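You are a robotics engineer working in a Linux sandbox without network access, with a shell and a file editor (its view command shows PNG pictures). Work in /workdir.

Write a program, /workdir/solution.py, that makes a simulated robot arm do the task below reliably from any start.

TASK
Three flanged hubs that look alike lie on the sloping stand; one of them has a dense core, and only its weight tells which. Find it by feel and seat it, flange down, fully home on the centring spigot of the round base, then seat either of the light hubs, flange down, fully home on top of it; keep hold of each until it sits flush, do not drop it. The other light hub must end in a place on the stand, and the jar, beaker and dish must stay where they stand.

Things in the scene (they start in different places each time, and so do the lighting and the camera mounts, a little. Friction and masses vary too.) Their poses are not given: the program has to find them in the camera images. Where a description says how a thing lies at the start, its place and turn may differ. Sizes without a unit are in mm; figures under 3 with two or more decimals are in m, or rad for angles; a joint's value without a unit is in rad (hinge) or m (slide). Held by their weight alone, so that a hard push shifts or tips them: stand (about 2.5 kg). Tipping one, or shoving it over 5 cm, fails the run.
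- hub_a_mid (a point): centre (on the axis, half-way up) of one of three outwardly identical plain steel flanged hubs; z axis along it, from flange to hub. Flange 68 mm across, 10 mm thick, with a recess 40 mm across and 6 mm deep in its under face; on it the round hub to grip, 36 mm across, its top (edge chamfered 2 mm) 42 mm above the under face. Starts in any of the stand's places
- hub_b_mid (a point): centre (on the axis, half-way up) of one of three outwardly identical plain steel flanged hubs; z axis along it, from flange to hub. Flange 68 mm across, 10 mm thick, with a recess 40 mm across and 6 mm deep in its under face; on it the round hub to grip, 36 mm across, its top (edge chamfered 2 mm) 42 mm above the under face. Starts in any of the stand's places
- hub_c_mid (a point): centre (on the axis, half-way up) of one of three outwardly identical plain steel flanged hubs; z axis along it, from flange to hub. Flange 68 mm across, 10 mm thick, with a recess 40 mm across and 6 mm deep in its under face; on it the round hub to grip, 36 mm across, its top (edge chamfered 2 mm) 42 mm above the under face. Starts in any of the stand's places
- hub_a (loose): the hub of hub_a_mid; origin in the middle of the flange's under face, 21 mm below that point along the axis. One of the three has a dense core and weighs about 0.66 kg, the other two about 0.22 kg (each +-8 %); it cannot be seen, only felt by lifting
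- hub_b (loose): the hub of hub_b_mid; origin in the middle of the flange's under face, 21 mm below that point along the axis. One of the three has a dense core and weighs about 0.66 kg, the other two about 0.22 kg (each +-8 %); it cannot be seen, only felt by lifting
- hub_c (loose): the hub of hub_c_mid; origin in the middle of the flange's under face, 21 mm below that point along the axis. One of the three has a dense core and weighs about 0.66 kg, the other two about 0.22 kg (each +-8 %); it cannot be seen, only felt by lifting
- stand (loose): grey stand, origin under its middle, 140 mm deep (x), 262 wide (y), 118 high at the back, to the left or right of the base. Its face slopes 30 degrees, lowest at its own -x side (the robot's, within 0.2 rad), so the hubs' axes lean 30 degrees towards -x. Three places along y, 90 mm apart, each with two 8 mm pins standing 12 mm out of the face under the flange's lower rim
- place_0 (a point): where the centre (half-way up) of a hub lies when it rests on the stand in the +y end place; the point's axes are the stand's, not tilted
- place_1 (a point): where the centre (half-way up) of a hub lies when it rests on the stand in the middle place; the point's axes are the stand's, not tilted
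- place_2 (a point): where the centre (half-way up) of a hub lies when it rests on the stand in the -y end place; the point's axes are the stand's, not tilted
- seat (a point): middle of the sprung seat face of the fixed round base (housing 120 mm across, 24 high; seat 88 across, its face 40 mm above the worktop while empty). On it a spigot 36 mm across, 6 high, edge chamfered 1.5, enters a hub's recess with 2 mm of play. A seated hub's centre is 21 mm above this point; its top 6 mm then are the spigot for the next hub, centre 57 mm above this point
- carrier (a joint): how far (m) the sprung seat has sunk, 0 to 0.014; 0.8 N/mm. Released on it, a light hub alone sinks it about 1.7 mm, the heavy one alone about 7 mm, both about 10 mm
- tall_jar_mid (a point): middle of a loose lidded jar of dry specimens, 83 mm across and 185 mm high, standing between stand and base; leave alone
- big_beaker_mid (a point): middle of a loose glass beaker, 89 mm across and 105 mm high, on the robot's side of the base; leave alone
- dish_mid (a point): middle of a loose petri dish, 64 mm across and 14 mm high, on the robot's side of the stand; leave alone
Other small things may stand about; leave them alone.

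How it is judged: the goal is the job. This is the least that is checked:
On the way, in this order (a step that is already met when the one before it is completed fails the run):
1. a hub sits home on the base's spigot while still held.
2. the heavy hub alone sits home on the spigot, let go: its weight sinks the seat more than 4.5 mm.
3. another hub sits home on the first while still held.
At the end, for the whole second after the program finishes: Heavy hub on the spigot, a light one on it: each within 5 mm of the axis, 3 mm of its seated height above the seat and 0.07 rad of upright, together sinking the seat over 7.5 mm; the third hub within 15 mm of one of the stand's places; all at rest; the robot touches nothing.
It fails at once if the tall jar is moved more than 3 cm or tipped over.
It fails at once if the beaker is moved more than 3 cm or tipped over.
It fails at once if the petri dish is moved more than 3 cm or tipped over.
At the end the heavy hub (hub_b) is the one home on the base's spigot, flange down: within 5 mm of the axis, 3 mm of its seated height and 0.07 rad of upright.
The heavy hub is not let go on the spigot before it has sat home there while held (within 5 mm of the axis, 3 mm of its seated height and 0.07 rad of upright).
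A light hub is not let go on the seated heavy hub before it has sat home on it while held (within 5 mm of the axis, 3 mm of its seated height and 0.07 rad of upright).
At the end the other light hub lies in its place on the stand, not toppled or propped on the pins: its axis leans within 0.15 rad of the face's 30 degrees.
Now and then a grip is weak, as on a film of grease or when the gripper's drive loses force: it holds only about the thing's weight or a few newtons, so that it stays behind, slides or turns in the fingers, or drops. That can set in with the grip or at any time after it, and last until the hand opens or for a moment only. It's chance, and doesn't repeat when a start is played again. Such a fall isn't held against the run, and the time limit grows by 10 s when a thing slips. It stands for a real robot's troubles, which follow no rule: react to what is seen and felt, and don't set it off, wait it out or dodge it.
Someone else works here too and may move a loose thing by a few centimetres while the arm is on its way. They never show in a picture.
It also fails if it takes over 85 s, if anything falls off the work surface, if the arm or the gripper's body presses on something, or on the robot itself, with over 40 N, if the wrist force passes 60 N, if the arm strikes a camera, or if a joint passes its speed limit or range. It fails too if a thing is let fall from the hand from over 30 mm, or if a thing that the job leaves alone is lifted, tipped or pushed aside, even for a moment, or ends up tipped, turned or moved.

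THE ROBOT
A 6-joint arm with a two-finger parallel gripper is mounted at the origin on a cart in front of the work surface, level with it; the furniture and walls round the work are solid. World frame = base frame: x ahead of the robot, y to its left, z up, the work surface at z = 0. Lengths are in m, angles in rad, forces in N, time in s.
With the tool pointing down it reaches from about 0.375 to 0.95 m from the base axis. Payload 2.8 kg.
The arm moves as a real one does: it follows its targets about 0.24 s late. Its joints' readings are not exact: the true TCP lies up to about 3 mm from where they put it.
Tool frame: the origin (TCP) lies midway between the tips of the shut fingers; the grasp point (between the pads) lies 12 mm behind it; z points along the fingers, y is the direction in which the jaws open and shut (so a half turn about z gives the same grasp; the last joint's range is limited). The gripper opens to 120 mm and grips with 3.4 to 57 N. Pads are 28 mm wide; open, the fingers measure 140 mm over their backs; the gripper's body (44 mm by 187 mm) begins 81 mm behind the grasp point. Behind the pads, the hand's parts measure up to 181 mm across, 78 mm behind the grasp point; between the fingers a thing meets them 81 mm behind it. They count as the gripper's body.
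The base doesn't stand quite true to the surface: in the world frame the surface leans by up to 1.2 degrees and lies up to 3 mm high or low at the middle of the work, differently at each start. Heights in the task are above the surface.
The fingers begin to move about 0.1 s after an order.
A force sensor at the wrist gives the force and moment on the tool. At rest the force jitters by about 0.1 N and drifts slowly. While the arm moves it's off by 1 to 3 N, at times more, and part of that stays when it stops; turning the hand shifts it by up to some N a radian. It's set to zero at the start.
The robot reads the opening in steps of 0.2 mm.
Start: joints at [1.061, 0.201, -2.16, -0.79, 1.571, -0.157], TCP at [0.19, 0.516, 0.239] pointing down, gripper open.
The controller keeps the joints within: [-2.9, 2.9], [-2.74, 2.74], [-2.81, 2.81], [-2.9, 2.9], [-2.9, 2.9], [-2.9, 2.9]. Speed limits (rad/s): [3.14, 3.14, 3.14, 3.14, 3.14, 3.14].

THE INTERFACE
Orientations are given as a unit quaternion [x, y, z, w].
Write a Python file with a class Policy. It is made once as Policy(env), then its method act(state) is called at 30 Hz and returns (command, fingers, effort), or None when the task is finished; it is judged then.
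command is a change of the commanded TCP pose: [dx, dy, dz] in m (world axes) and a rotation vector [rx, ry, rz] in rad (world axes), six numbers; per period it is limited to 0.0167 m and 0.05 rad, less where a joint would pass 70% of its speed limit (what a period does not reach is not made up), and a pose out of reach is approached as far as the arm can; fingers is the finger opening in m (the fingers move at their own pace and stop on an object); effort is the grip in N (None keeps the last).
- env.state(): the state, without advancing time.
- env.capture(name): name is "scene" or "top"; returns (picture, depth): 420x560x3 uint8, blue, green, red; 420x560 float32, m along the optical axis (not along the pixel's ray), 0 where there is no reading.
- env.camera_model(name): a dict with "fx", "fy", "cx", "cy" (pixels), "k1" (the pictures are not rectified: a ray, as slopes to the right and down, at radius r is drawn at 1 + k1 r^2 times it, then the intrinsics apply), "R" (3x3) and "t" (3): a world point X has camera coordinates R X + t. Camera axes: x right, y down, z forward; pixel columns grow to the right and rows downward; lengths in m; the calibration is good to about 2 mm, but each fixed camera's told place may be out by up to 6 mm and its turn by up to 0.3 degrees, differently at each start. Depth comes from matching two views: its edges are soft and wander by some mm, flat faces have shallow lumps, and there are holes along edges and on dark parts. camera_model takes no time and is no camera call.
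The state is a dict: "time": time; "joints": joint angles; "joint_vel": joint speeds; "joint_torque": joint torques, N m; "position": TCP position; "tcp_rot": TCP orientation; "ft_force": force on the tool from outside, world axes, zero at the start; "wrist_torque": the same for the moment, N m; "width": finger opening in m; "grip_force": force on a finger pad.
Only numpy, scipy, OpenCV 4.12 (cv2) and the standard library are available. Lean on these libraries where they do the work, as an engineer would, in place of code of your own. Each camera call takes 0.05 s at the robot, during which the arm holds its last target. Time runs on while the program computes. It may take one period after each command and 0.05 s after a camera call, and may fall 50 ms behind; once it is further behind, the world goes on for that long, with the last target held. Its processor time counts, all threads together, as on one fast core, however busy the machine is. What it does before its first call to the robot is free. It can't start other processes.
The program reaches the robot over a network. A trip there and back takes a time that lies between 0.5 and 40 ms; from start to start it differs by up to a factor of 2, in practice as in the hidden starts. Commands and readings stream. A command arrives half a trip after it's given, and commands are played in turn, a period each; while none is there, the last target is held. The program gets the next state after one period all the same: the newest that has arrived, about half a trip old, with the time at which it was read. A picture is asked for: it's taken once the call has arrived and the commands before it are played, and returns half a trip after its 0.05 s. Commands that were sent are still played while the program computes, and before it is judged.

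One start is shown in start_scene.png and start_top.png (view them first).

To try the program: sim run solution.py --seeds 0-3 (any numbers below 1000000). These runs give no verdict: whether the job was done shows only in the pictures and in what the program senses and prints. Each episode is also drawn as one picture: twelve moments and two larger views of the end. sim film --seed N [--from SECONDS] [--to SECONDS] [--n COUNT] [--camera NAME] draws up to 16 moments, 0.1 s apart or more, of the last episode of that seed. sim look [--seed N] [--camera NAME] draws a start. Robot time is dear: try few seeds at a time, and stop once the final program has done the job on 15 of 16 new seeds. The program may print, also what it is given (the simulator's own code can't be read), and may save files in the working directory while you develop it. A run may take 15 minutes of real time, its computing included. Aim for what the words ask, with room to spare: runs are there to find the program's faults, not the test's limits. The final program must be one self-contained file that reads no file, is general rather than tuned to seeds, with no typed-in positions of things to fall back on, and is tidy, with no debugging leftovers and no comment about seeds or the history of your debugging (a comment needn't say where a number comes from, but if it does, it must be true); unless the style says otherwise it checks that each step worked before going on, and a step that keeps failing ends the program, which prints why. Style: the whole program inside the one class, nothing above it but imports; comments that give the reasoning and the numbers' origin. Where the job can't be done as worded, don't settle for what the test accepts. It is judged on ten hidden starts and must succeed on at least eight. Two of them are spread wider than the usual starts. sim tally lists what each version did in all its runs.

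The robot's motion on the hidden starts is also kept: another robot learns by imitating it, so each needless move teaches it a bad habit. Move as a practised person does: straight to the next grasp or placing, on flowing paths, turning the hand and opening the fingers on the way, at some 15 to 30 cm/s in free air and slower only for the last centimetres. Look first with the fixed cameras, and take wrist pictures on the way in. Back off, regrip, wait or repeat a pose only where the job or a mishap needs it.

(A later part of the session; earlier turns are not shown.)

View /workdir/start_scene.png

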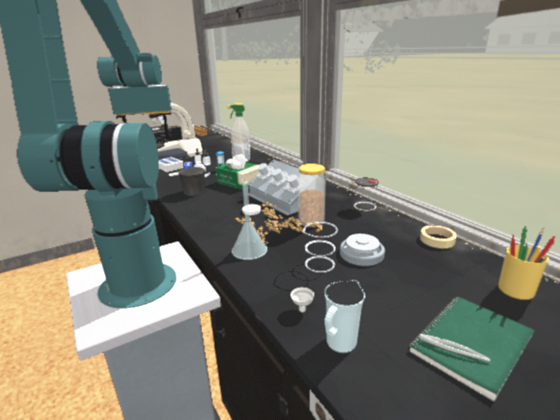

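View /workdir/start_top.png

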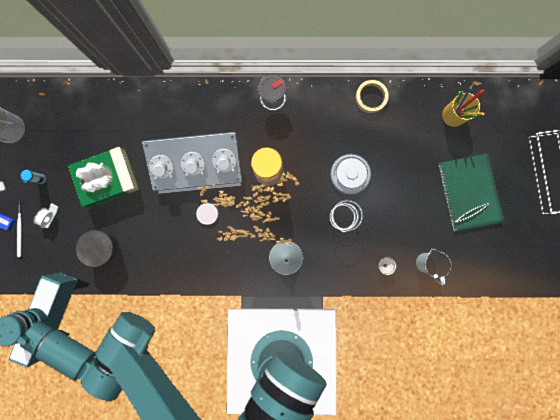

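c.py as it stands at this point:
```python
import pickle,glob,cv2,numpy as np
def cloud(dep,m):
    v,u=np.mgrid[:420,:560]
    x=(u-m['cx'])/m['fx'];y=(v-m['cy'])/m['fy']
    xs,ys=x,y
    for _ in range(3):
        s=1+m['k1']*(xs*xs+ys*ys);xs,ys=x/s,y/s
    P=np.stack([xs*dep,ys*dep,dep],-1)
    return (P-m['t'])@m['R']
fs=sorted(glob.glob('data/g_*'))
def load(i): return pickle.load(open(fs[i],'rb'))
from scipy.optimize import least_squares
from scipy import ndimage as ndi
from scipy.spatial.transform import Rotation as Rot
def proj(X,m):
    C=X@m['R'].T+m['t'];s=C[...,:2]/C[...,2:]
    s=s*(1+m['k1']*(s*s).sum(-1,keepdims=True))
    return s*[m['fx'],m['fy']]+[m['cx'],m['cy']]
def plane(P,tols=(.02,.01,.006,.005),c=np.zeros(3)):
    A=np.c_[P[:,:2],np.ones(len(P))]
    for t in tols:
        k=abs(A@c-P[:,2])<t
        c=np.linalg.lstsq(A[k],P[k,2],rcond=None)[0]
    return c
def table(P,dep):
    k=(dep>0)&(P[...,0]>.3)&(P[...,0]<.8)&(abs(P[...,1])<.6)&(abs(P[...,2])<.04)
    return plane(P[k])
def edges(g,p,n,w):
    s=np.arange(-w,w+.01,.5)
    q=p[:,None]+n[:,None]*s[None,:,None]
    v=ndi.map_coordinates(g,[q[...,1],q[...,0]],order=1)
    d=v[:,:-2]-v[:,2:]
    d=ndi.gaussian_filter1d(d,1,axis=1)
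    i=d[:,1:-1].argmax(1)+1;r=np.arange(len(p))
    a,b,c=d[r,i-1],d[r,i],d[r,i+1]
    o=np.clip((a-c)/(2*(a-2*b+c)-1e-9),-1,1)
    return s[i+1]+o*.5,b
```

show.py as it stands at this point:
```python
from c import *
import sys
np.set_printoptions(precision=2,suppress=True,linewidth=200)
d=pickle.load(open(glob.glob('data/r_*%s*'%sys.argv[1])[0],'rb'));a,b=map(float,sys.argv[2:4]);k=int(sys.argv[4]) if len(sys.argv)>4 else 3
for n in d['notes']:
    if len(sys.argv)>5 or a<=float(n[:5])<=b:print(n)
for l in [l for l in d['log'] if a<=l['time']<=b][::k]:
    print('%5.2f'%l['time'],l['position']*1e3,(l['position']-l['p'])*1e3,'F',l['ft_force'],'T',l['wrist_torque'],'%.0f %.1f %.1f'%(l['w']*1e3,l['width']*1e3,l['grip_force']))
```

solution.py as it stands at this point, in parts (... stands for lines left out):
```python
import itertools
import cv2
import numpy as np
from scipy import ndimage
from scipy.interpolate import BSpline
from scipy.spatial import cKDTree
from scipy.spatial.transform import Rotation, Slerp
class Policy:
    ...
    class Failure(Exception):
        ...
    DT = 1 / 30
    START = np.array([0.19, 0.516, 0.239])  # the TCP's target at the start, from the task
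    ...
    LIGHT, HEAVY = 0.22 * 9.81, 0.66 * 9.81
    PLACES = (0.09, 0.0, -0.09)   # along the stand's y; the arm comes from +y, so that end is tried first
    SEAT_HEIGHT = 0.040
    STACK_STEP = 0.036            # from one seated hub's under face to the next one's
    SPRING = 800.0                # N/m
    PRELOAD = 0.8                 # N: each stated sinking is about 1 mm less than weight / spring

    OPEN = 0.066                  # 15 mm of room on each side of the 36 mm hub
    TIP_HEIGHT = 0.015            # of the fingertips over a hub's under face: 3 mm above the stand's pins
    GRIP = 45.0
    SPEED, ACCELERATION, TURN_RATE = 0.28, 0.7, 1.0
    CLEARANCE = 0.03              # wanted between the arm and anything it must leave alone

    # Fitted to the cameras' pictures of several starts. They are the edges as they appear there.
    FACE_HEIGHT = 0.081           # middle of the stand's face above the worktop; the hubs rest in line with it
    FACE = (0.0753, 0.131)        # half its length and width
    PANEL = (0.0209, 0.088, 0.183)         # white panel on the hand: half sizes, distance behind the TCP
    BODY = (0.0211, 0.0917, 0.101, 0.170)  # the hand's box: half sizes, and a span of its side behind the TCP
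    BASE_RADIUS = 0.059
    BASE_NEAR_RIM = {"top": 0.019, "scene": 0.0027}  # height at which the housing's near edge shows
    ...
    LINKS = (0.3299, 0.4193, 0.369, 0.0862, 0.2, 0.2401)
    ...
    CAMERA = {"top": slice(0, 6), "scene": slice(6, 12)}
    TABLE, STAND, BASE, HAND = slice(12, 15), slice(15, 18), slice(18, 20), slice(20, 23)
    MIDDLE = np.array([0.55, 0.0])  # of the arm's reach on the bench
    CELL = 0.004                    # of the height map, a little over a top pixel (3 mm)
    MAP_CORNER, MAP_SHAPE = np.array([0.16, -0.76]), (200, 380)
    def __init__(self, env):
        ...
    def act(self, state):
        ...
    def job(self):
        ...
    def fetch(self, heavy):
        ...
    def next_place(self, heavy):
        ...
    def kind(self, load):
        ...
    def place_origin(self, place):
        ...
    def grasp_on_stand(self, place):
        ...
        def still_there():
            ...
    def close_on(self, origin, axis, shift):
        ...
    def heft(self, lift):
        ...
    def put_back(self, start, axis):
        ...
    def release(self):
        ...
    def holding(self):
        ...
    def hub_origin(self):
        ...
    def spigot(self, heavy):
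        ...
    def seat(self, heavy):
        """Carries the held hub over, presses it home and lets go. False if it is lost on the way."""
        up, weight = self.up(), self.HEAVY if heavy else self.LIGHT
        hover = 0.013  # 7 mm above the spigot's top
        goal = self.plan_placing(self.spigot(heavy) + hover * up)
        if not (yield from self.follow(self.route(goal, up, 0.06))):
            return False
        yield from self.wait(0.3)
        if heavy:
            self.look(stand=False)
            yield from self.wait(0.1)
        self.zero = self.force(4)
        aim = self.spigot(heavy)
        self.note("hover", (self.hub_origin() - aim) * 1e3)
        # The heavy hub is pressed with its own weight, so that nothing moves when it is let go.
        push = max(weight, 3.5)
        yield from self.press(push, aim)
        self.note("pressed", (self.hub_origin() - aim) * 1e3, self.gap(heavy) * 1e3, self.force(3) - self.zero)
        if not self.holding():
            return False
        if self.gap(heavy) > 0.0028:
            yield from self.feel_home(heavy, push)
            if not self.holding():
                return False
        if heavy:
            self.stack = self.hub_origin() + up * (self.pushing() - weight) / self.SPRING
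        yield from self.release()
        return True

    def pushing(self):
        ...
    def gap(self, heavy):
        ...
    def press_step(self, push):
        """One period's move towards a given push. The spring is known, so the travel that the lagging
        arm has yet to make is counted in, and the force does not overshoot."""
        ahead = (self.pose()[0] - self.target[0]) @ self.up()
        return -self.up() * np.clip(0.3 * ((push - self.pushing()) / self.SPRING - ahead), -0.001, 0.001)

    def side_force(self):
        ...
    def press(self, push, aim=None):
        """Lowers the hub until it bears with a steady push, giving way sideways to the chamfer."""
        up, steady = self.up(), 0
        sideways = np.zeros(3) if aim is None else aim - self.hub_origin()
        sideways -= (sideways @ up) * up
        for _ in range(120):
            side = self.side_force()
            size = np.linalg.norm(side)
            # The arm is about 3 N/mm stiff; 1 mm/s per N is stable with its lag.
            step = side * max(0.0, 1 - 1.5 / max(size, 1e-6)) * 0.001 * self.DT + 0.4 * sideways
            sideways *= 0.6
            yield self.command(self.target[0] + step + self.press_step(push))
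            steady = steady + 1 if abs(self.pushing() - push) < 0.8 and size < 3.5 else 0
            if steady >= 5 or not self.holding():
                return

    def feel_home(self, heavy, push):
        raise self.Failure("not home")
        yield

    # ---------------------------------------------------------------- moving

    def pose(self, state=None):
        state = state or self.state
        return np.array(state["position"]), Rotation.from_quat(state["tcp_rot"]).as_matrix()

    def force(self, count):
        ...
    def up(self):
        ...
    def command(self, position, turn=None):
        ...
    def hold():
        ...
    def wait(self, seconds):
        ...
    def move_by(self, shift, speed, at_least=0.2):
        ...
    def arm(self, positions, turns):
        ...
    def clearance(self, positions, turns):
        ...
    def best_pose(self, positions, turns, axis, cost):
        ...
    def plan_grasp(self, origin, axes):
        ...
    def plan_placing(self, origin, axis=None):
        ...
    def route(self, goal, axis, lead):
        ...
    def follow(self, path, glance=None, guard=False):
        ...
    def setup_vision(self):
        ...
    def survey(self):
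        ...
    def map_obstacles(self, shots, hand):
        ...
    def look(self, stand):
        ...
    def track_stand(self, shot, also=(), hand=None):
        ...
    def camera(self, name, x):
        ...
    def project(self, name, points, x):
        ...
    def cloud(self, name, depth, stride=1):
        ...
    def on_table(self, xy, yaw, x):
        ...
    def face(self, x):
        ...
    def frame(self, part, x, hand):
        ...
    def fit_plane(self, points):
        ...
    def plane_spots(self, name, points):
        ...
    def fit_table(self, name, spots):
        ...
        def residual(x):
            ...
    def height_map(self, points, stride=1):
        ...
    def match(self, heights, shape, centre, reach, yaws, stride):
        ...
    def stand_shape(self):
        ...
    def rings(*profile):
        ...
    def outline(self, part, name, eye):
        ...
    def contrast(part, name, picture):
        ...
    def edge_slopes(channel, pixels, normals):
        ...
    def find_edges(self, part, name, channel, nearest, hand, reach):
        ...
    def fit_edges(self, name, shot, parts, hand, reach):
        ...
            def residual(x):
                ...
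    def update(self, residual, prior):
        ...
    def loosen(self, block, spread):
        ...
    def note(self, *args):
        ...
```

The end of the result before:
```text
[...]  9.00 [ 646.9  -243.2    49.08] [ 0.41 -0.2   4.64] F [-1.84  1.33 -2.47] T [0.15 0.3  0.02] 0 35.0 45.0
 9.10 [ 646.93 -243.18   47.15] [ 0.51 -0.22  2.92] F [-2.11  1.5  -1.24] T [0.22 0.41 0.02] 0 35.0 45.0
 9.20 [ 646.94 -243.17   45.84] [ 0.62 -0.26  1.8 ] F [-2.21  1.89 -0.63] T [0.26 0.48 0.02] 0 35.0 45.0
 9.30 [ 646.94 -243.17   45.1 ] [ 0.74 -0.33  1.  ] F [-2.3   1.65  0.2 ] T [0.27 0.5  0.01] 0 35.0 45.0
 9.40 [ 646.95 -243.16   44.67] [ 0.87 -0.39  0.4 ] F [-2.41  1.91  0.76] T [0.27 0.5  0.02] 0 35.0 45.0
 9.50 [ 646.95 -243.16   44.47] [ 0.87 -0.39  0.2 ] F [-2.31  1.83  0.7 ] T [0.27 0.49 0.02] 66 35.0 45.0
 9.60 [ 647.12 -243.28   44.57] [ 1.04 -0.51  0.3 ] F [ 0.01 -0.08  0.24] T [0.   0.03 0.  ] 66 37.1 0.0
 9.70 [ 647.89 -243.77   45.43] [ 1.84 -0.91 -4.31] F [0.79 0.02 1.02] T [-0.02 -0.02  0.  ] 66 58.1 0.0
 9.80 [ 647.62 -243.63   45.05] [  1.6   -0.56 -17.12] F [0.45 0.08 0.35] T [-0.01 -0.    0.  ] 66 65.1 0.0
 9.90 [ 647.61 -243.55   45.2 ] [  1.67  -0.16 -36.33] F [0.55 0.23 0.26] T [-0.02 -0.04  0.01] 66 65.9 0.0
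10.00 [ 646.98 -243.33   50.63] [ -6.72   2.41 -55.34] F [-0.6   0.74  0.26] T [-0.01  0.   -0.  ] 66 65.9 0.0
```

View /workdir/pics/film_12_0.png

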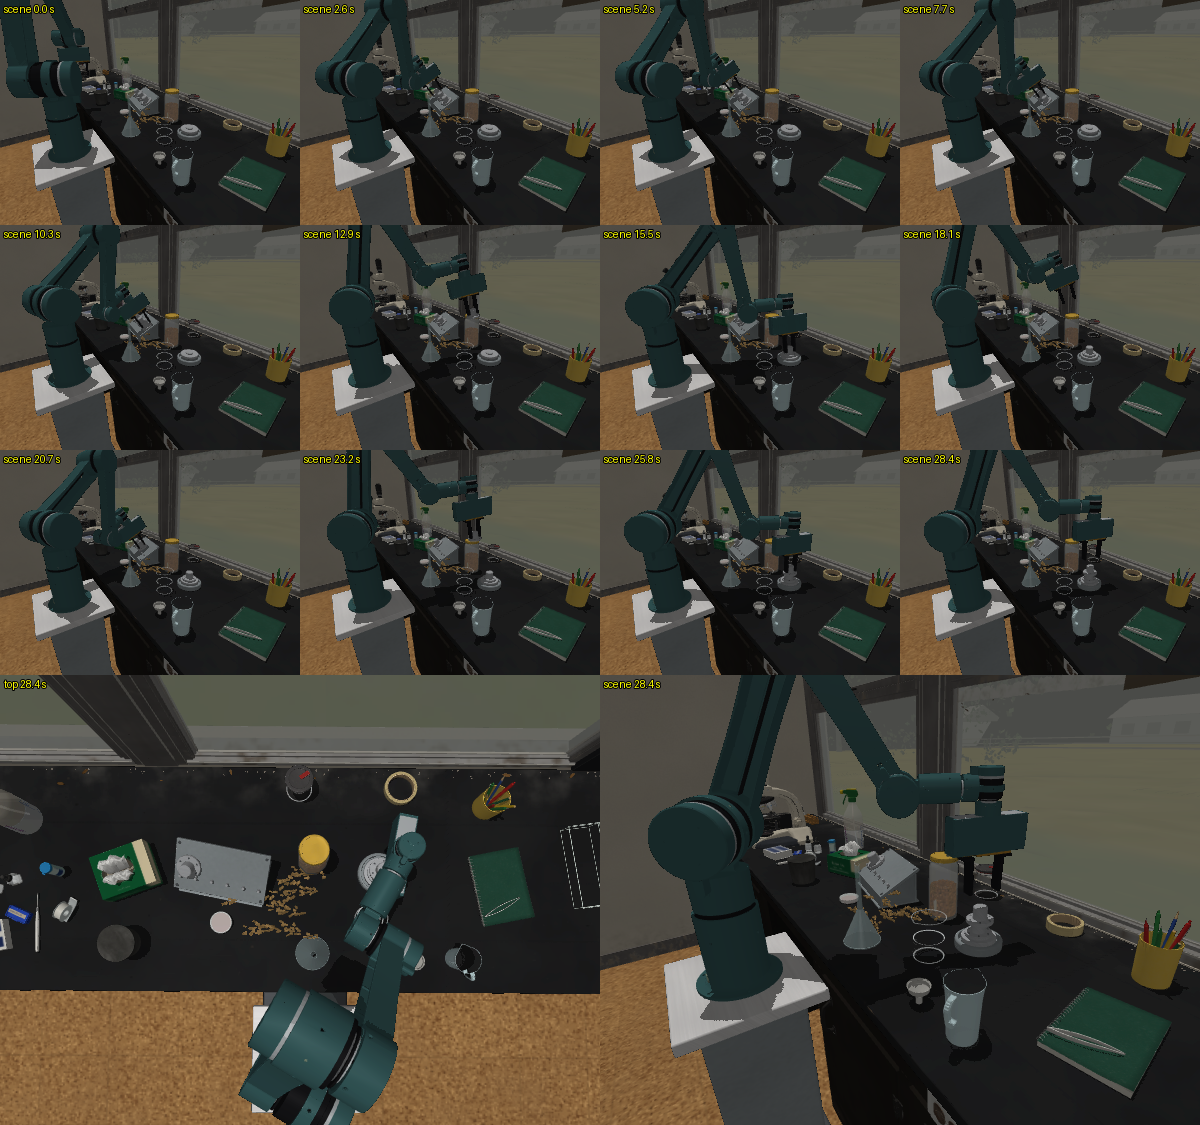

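```bash
cd /workdir; cat > pics.py <<'E'
from c import *
import sys
d=pickle.load(open(glob.glob('data/r_*%s*'%sys.argv[1])[0],'rb'));a,b=map(float,sys.argv[2:4]);S=int(sys.argv[4]) if len(sys.argv)>4 else 60
T=[]
for n,st,(im,dep) in d['pics']:
    if a<=st['time']<=b:
        u=proj(st['position'],d['m'][n]);x=cv2.resize(cv2.getRectSubPix(im,(S,S),tuple(np.round(u)+.5)),(450,450),interpolation=cv2.INTER_CUBIC)
        cv2.putText(x,'%.1f'%st['time'],(5,20),0,.7,(0,0,255),2);T.append(x)
while len(T)%4:T.append(T[0]*0)
cv2.imwrite('a.png',np.vstack([np.hstack(T[i:i+4]) for i in range(0,len(T),4)]))
E
python3 pics.py 655643 7.5 16; sim film --seed 1 --from 8 --to 14 --n 16
```

View /workdir/a.png

```text
picture: /workdir/pics/part_0_1.png
```

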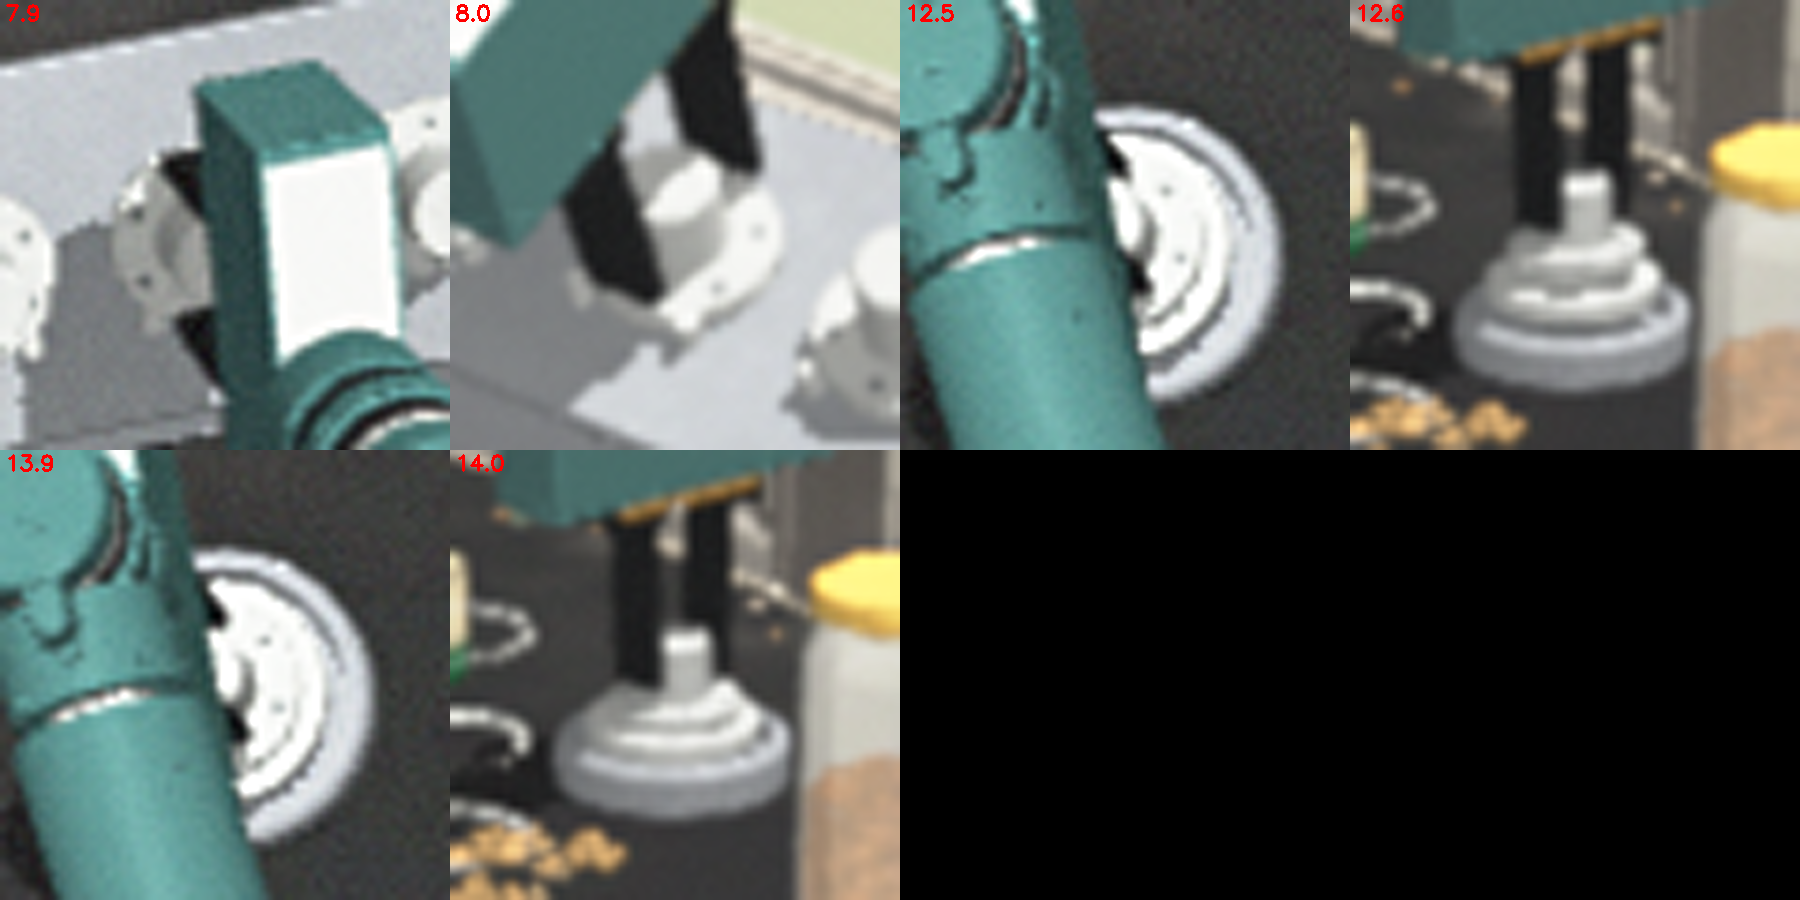

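```bash
cd /workdir; cat > ov.py <<'E'
from c import *
import sys
exec(open('solution.py').read())
class Env:
    def __init__(s,m):s.m=m
    def camera_model(s,n):return s.m[n]
T=[]
for f,off,ts in(('655643',[.0001,0,.0145],(12.6,14.0)),('680552',[-.0004,0,.0147],(8.1,)),('710515',[0,0,.015],(17,))):
  d=pickle.load(open(glob.glob('data/r_*%s*'%f)[0],'rb'));p=Policy(Env(d['m']));p.x=d['x']
  for t in ts:
    n,st,(im,dep)=min([q for q in d['pics'] if q[0]=='scene'],key=lambda q:abs(q[1]['time']-t))
    P,R=p.pose(st);P=P+p.x[20:];u0=np.round(p.project(n,P,p.x)[0]).astype(int)-25
    x=cv2.resize(im[u0[1]:u0[1]+50,u0[0]:u0[0]+50],None,fx=9,fy=9,interpolation=cv2.INTER_CUBIC);y=x.copy()
    a=np.linspace(0,6.3,50)
    for r,h,c in((.034,0,0),(.034,.01,0),(.017,.042,0),(.044,0.04,1),(.018,.046,1)):
        Q=np.c_[r*np.cos(a),r*np.sin(a),0*a+h]
        Q=Q+p.frame('base',p.x,None)[1] if c else (Q*[1,1,-1]+off)@R.T+P
        cv2.polylines(x,[((p.project(n,Q,p.x)[0]-u0+.5)*9).astype('i4')],False,(255*c,0,255*(1-c)))
    T.append(np.vstack([x,y]))
cv2.imwrite('a.png',np.hstack(T))
E
python3 ov.py
```

View /workdir/a.png

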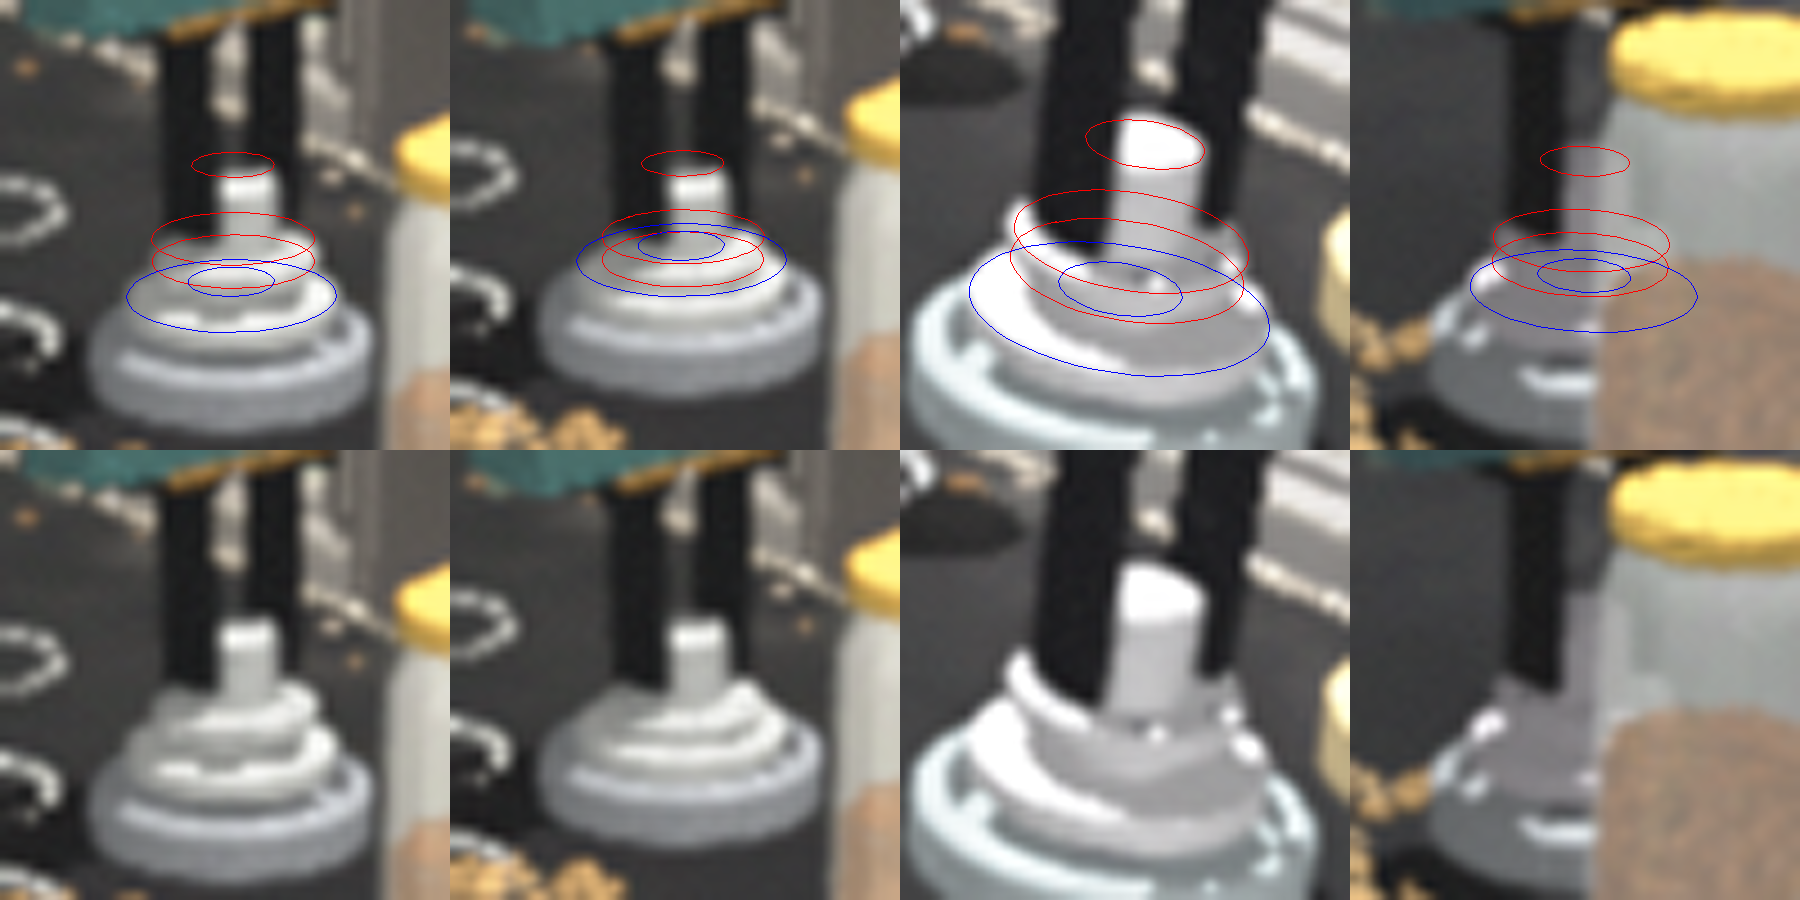

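```bash
cd /workdir; python3 show.py 655643 9.5 10.2 1 | cut -c1-130; python3 - <<'E'
s=open('solution.py').read()
s=s.replace('''        hover = 0.013  # 7 mm above the spigot's top
''','''        hover = 0.022  # clear of the 6 mm spigot even if the hub has slid well down the pads
''')
a=s.index("    def feel_home(");b=s.index("    # ---------------------------------------------------------------- moving")
s=s[:a]+'''    def feel_home(self, push):
        """For a hub that stopped too high: either it missed the spigot, or it has slid or turned in the fingers.
        Height cannot tell these apart, so it is home only once the spigot stops it on three sides."""
        across = self.frame("base", self.x, None)[0][:, :2]
        for _ in range(2):
            # Pressed in a loose grip, a hub that has turned between the pads lies down flat.
            self.effort = 6.0
            yield from self.press(8.0)
            self.effort = self.GRIP
            yield from self.press(3.5)
            if not self.holding():
                return False
            # It is slid along a widening spiral, finer than the 4 mm of play, until something stops it.
            centre, angle = self.target[0], 0.0
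            while angle < 9 * np.pi:
                radius = 0.002 + 0.003 * angle / (2 * np.pi)
                angle += min(0.025 / radius, 4.0) * self.DT
                spot = centre + across @ (np.cos(angle), np.sin(angle)) * radius
                yield self.command(self.target[0] + 0.5 * across @ across.T @ (spot - self.target[0])
                                   + self.press_step(3.5))
                if np.linalg.norm(self.side_force()) > self.WALL or not self.holding():
                    break
            else:
                yield from self.move_by(across @ across.T @ (centre - self.target[0]), 0.03)
                continue
            stops = [self.pose()[0]]
            inwards = self.side_force() / np.linalg.norm(self.side_force())
            self.note("wall", angle, inwards)
            for turn in (np.pi / 6, -np.pi / 2):
                stops.append((yield from self.slide_to_stop(Rotation.from_rotvec(turn * self.up()).apply(inwards))))
                if stops[-1] is None:
                    break
            else:
                self.note("stops", (np.array(stops) - stops[0]) * 1e3)
                yield from self.move_by(across @ across.T @ (np.mean(stops, 0) - self.target[0]), 0.03)
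                yield from self.press(push)
                return self.holding()
        if self.holding():
            raise self.Failure("the hub does not go onto the spigot")
        return False

    def slide_to_stop(self, direction):
        """Slides the lightly pressed hub until the spigot stops it, and returns where; None if nothing does.
        Two stacked hubs have 8 mm of play between them."""
        start = self.pose()[0]
        for _ in range(60):
            yield self.command(self.target[0] + 0.015 * self.DT * direction + self.press_step(3.5))
            if -self.side_force() @ direction > self.WALL:
                return self.pose()[0]
            if (self.pose()[0] - start) @ direction > 0.011:
                break
        return None

'''+s[b:]
s=s.replace('''            yield from self.feel_home(heavy, push)
            if not self.holding():
                return False
''','''            print("The hub stopped %.0f mm high; feeling for the spigot." % (1000 * self.gap(heavy)))
            if not (yield from self.feel_home(push)):
                return False
            self.note("felt", (self.hub_origin() - aim) * 1e3, self.gap(heavy) * 1e3, self.force(3) - self.zero)
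''')
s=s.replace('''    SPEED, ACC''','''    WALL = 5.0                    # N sideways: more than friction can give under a push of 3.5 N
    SPEED, ACC''')
s=s.replace('''            yield self.command(self.target[0] + step + self.press_step(push))
''','''            # While it is still in the air, a light hub comes down as briskly as the heavy one.
            airborne = aim is not None and self.pushing() < 1 and (self.hub_origin() - aim) @ up > 0.006
            yield self.command(self.target[0] + step + self.press_step(9.0 if airborne else push))
''').replace("- ahead), -0.001, 0.001)","- ahead), -0.0013, 0.0013)")
open('solution.py','w').write(s)
E
cat solution.py wrap.py > dev.py; sim run dev.py --seeds 4-11 | grep -v "plan\|glance\|drawn"
```

```text
 9.52 [ 613.26 -223.82  117.75] [  4.49 -22.38 -50.06] F [-0.87  1.41 -6.55] T [-0.2   1.14  0.01] 0 35.0 45.0
 9.55 [ 610.97 -224.28  122.23] [ -0.8  -29.77 -50.93] F [-0.75  1.13 -6.21] T [-0.33  1.25 -0.05] 0 35.0 45.0
 9.58 [ 609.09 -223.97  127.38] [ -5.85 -36.48 -50.91] F [-2.13  0.49 -5.42] T [-0.45  1.35 -0.1 ] 0 35.0 45.0
 9.62 [ 608.07 -222.37  133.29] [-10.17 -41.96 -49.94] F [-2.23  0.63 -5.98] T [-0.28  1.27 -0.02] 0 35.0 45.0
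 9.65 [ 607.53 -220.56  139.6 ] [-14.14 -47.29 -48.42] F [-0.76  1.43 -5.34] T [-0.03  1.08  0.1 ] 0 35.0 45.0
 9.68 [ 607.09 -219.35  145.58] [-18.09 -53.26 -47.1 ] F [-1.28 -1.39 -5.14] T [-0.45  1.24 -0.12] 0 35.0 45.0
 9.72 [ 607.43 -216.69  151.41] [-21.34 -57.8  -45.84] F [-1.88 -2.02 -5.13] T [-0.57  1.28 -0.17] 0 35.0 45.0
 9.75 [ 608.81 -211.88  157.31] [-23.56 -60.26 -44.39] F [-2.09  0.12 -3.64] T [-0.31  1.2  -0.04] 0 35.0 45.0
 9.78 [ 610.79 -206.17  163.1 ] [-25.1  -61.97 -42.87] F [-1.29  0.19 -2.84] T [-0.21  1.1  -0.  ] 0 35.0 45.0
 9.82 [ 612.93 -200.28  168.41] [-26.34 -63.68 -41.6 ] F [ 2.65  0.51 -5.31] T [-0.25  0.92 -0.03] 0 35.0 45.0
 9.85 [ 614.59 -194.    172.95] [-27.92 -65.19 -40.88] F [ 0.21 -0.   -3.74] T [-0.31  0.91 -0.06] 0 35.0 45.0
 9.88 [ 615.92 -187.09  176.89] [-29.69 -66.22 -40.53] F [-0.69  0.05 -4.54] T [-0.28  1.08 -0.04] 0 35.0 45.0
 9.92 [ 617.57 -179.67  180.43] [-30.99 -66.9  -40.34] F [-1.79  1.79 -6.15] T [-0.18  1.18  0.02] 0 35.0 45.0
 9.95 [ 619.87 -172.28  184.1 ] [-31.5  -67.76 -39.79] F [-1.29  1.97 -7.21] T [-0.11  1.18  0.06] 0 35.0 45.0
 9.98 [ 622.74 -165.27  188.34] [-31.28 -69.13 -38.45] F [-0.52  2.33 -7.04] T [-0.15  1.12  0.04] 0 35.0 45.0
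10.02 [ 626.04 -158.42  192.98] [-30.49 -70.78 -36.46] F [-0.38  1.83 -6.31] T [-0.22  1.02 -0.  ] 0 35.0 45.0
10.05 [ 629.49 -151.37  197.62] [-29.4  -72.33 -34.26] F [ 1.65  1.41 -3.89] T [-0.24  0.92 -0.02] 0 35.0 45.0
10.08 [ 632.82 -143.97  201.91] [-28.28 -73.65 -32.17] F [ 1.57  0.97 -5.29] T [-0.21  0.88 -0.01] 0 35.0 45.0
10.12 [ 635.95 -136.33  205.78] [-27.22 -74.8  -30.28] F [ 0.62  0.39 -4.07] T [-0.19  0.88 -0.  ] 0 35.0 45.0
10.15 [ 638.9  -128.54  209.31] [-26.21 -75.89 -28.53] F [ 0.01  0.76 -3.68] T [-0.18  0.88  0.  ] 0 35.0 45.0
10.18 [ 641.71 -120.63  212.59] [-25.18 -76.93 -26.8 ] F [-0.28  1.95 -3.56] T [-0.19  0.89 -0.01] 0 35.0 45.0
seed 4: ran (28.94 s, 0.21 s of it while the program computed)
  peaks (forces smoothed over 0.04 s; joint_speed as a share of its limit): {'wrist_N': 8.05, 'joint_speed': 0.33}
  printed:
     3.06 at grasp [1.9 0.3 0.7] [-1.   0.3  1.3]
     4.29 weighed 0.090 [-0.1 -0.4 -2.5] 2.158
     6.61 at grasp [-0.2  0.   1. ] [-1.2  0.3  0.9]
     7.85 weighed 0.000 [ 0.  -0.  -2.2] 2.158
    10.23 at grasp [ 0.5  0.4 -0.2] [-1.2  0.4  1. ]
    11.47 weighed -0.090 [-0.2  0.2 -7.1] 6.475
    16.68 pressed [-0.5  0.2 -7.3] -0.396 [1.3 0.9 6.3]
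    20.43 at grasp [-0.2 -0.6 -0. ] [-1.   1.7  1.7]
    21.67 weighed 0.000 [-0.2 -0.  -2. ] 2.158
    26.43 pressed [ 0.2 -0.6 -3.5] 0.521 [-1.3  1.6  3.2]
    Done: both hubs are seated.
    /workdir/data/r_1799224023670.pkl
seed 5: ran (23.3 s, 0.15 s of it while the program computed)
  peaks (forces smoothed over 0.04 s; joint_speed as a share of its limit): {'wrist_N': 7.17, 'joint_speed': 0.54}
  printed:
     4.04 at grasp [1.2 1.3 0.4] [-1.3 -2.3  2.2]
     5.33 weighed 0.090 [ 0.   0.1 -6.5] 6.475
     9.85 pressed [ 1.5  1.  -4.7] 1.974 [2.8 0.8 6.2]
    14.18 at grasp [-0.3  0.   0.5] [-0.7 -0.1  1.8]
    15.46 weighed 0.000 [ 0.1  0.1 -2.5] 2.158
    20.86 pressed [ 0.2  0.6 -4.1] 0.178 [-2.  -0.5  3.4]
    Done: both hubs are seated.
    /workdir/data/r_1799223954136.pkl
seed 6: ran (21.22 s, 0.21 s of it while the program computed)
  peaks (forces smoothed over 0.04 s; joint_speed as a share of its limit): {'wrist_N': 9.28, 'joint_speed': 0.33}
  printed:
     2.98 at grasp [-0.1 -0.2 -0.3] [-1.   0.1  1.3]
     4.22 weighed 0.090 [-0.1 -0.  -6.6] 6.475
     9.50 pressed [ 0.5  0.1 -7. ] -0.222 [-0.2 -0.2  6.2]
    13.02 at grasp [0.5 0.5 0.3] [-1.1 -0.5  1.4]
    14.26 weighed -0.090 [-0.1  0.2 -2.1] 2.158
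    18.79 pressed [-0.  -0.3 -3.7] 0.609 [-0.6  1.7  3.5]
    Done: both hubs are seated.
    /workdir/data/r_1799223963272.pkl
seed 7: ran (29.46 s, 0.13 s of it while the program computed)
  peaks (forces smoothed over 0.04 s; joint_speed as a share of its limit): {'wrist_N': 6.91, 'joint_speed': 0.31}
  printed:
     4.42 at grasp [-0.1 -1.   2.9] [-1.5 -0.6  1.4]
     5.71 weighed 0.090 [ 0.1 -0.1 -2.6] 2.158
     8.01 at grasp [ 0.  -0.2  0.1] [-1.4 -0.2  1.1]
     9.29 weighed 0.000 [ 0.2  0.3 -2.2] 2.158
    11.58 at grasp [ 0.   0.2 -0.2] [-1.5  0.   0.8]
    12.87 weighed -0.090 [-0.   0.2 -6.2] 6.475
    18.15 pressed [ 0.1  0.1 -6.8] 0.127 [ 0.3 -0.2  6.4]
    21.48 at grasp [ 0.2 -0.5  1.4] [-0.8  0.4  1.7]
    22.76 weighed 0.090 [ 0.1  0.1 -2.3] 2.158
    27.02 pressed [-0.9  0.2 -3. ] 1.454 [-1.2 -0.6  3.5]
    Done: both hubs are seated.
    /workdir/data/r_1799224029528.pkl
seed 8: ran (22.42 s)
  peaks (forces smoothed over 0.04 s; joint_speed as a share of its limit): {'wrist_N': 6.85, 'joint_speed': 0.39}
  printed:
     2.73 at grasp [ 0.2  0.8 -0.6] [-1.2 -0.1  1.3]
     4.01 weighed 0.090 [ 0.3  0.1 -6.5] 6.475
     9.47 pressed [-1.1  0.2 -6.8] 0.389 [-1.   0.2  6.5]
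    13.49 at grasp [0.2 0.7 0.1] [-0.7 -0.1  2. ]
    14.78 weighed -0.090 [-0.  -0.2 -2.5] 2.158
    19.98 pressed [ 0.2 -0.1 -4.4] -0.318 [-0.4  2.7  3.2]
    Done: both hubs are seated.
    /workdir/data/r_1799224092961.pkl
seed 9: ran (21.8 s, 0.4 s of it while the program computed)
  peaks (forces smoothed over 0.04 s; joint_speed as a share of its limit): {'wrist_N': 7.4, 'joint_speed': 0.39}
  printed:
     4.69 at grasp [1.5 1.4 1.7] [-0.8 -1.8  1.5]
     5.97 weighed 0.090 [ 0.   0.2 -6.2] 6.475
    10.62 pressed [ 0.1 -0.  -6.3] 0.777 [-1.  -0.3  6.5]
    13.86 at grasp [ 1.2 -0.2  0.4] [-1.1 -0.3  1.6]
    15.14 weighed 0.000 [ 0.2  0.4 -2.1] 2.158
    19.27 pressed [ 1.5  0.7 -1.5] 2.568 [-1.8 -0.6  3.3]
    Done: both hubs are seated.
    /workdir/data/r_1799224116302.pkl
seed 10: ran (28.14 s, 0.17 s of it while the program computed)
  peaks (forces smoothed over 0.04 s; joint_speed as a share of its limit): {'wrist_N': 8.1, 'joint_speed': 0.29}
  printed:
     2.79 at grasp [ 0.8 -0.2 -0.3] [-1.   0.1  1.3]
     4.03 weighed 0.090 [ 0.   0.1 -2. ] 2.158
     6.31 at grasp [0.2 0.5 0.1] [-1.2  0.3  1.1]
     7.55 weighed 0.000 [ 0.1 -0.  -2. ] 2.158
     9.87 at grasp [-0.2  0.   0.1] [-1.2  0.2  0.9]
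    11.10 weighed -0.090 [ 0.   0.2 -6.2] 6.475
    15.91 pressed [ 0.8 -0.5 -6.9] -0.289 [-1.3  1.3  6.1]
    19.69 at grasp [-0.2  0.7 -0.8] [-1.3  1.   1.6]
    20.93 weighed 0.000 [ 0.2  0.  -2.3] 2.158
    25.62 pressed [ 0.1 -0.5 -2.9] 1.140 [-1.2  0.6  3.2]
    Done: both hubs are seated.
    /workdir/data/r_1799224174637.pkl
seed 11: ran (25.19 s, 0.4 s of it while the program computed)
  peaks (forces smoothed over 0.04 s; joint_speed as a share of its limit): {'wrist_N': 10.33, 'joint_speed': 0.25}
  printed:
     3.45 at grasp [1.6 0.9 0.2] [-1.2  0.4  1.2]
     4.73 weighed 0.090 [-0.1  0.1 -2.2] 2.158
     7.03 at grasp [-0.   0.5 -0.1] [-1.3  0.1  1.1]
     8.32 weighed 0.000 [ 0.2 -0.3 -6. ] 6.475
    13.00 pressed [ 0.5 -0.3 -5. ] 1.695 [-1.8  1.7  6.2]
    16.60 at grasp [ 0.2  1.1 -0.2] [-1.4  2.2  1.1]
    17.88 weighed -0.090 [ 0.2 -0.3 -1.9] 2.158
    22.68 pressed [-0.5 -0.1 -5.3] -0.874 [0.2 0.5 3.6]
    Done: both hubs are seated.
    /workdir/data/r_1799224193449.pkl
8 run
```

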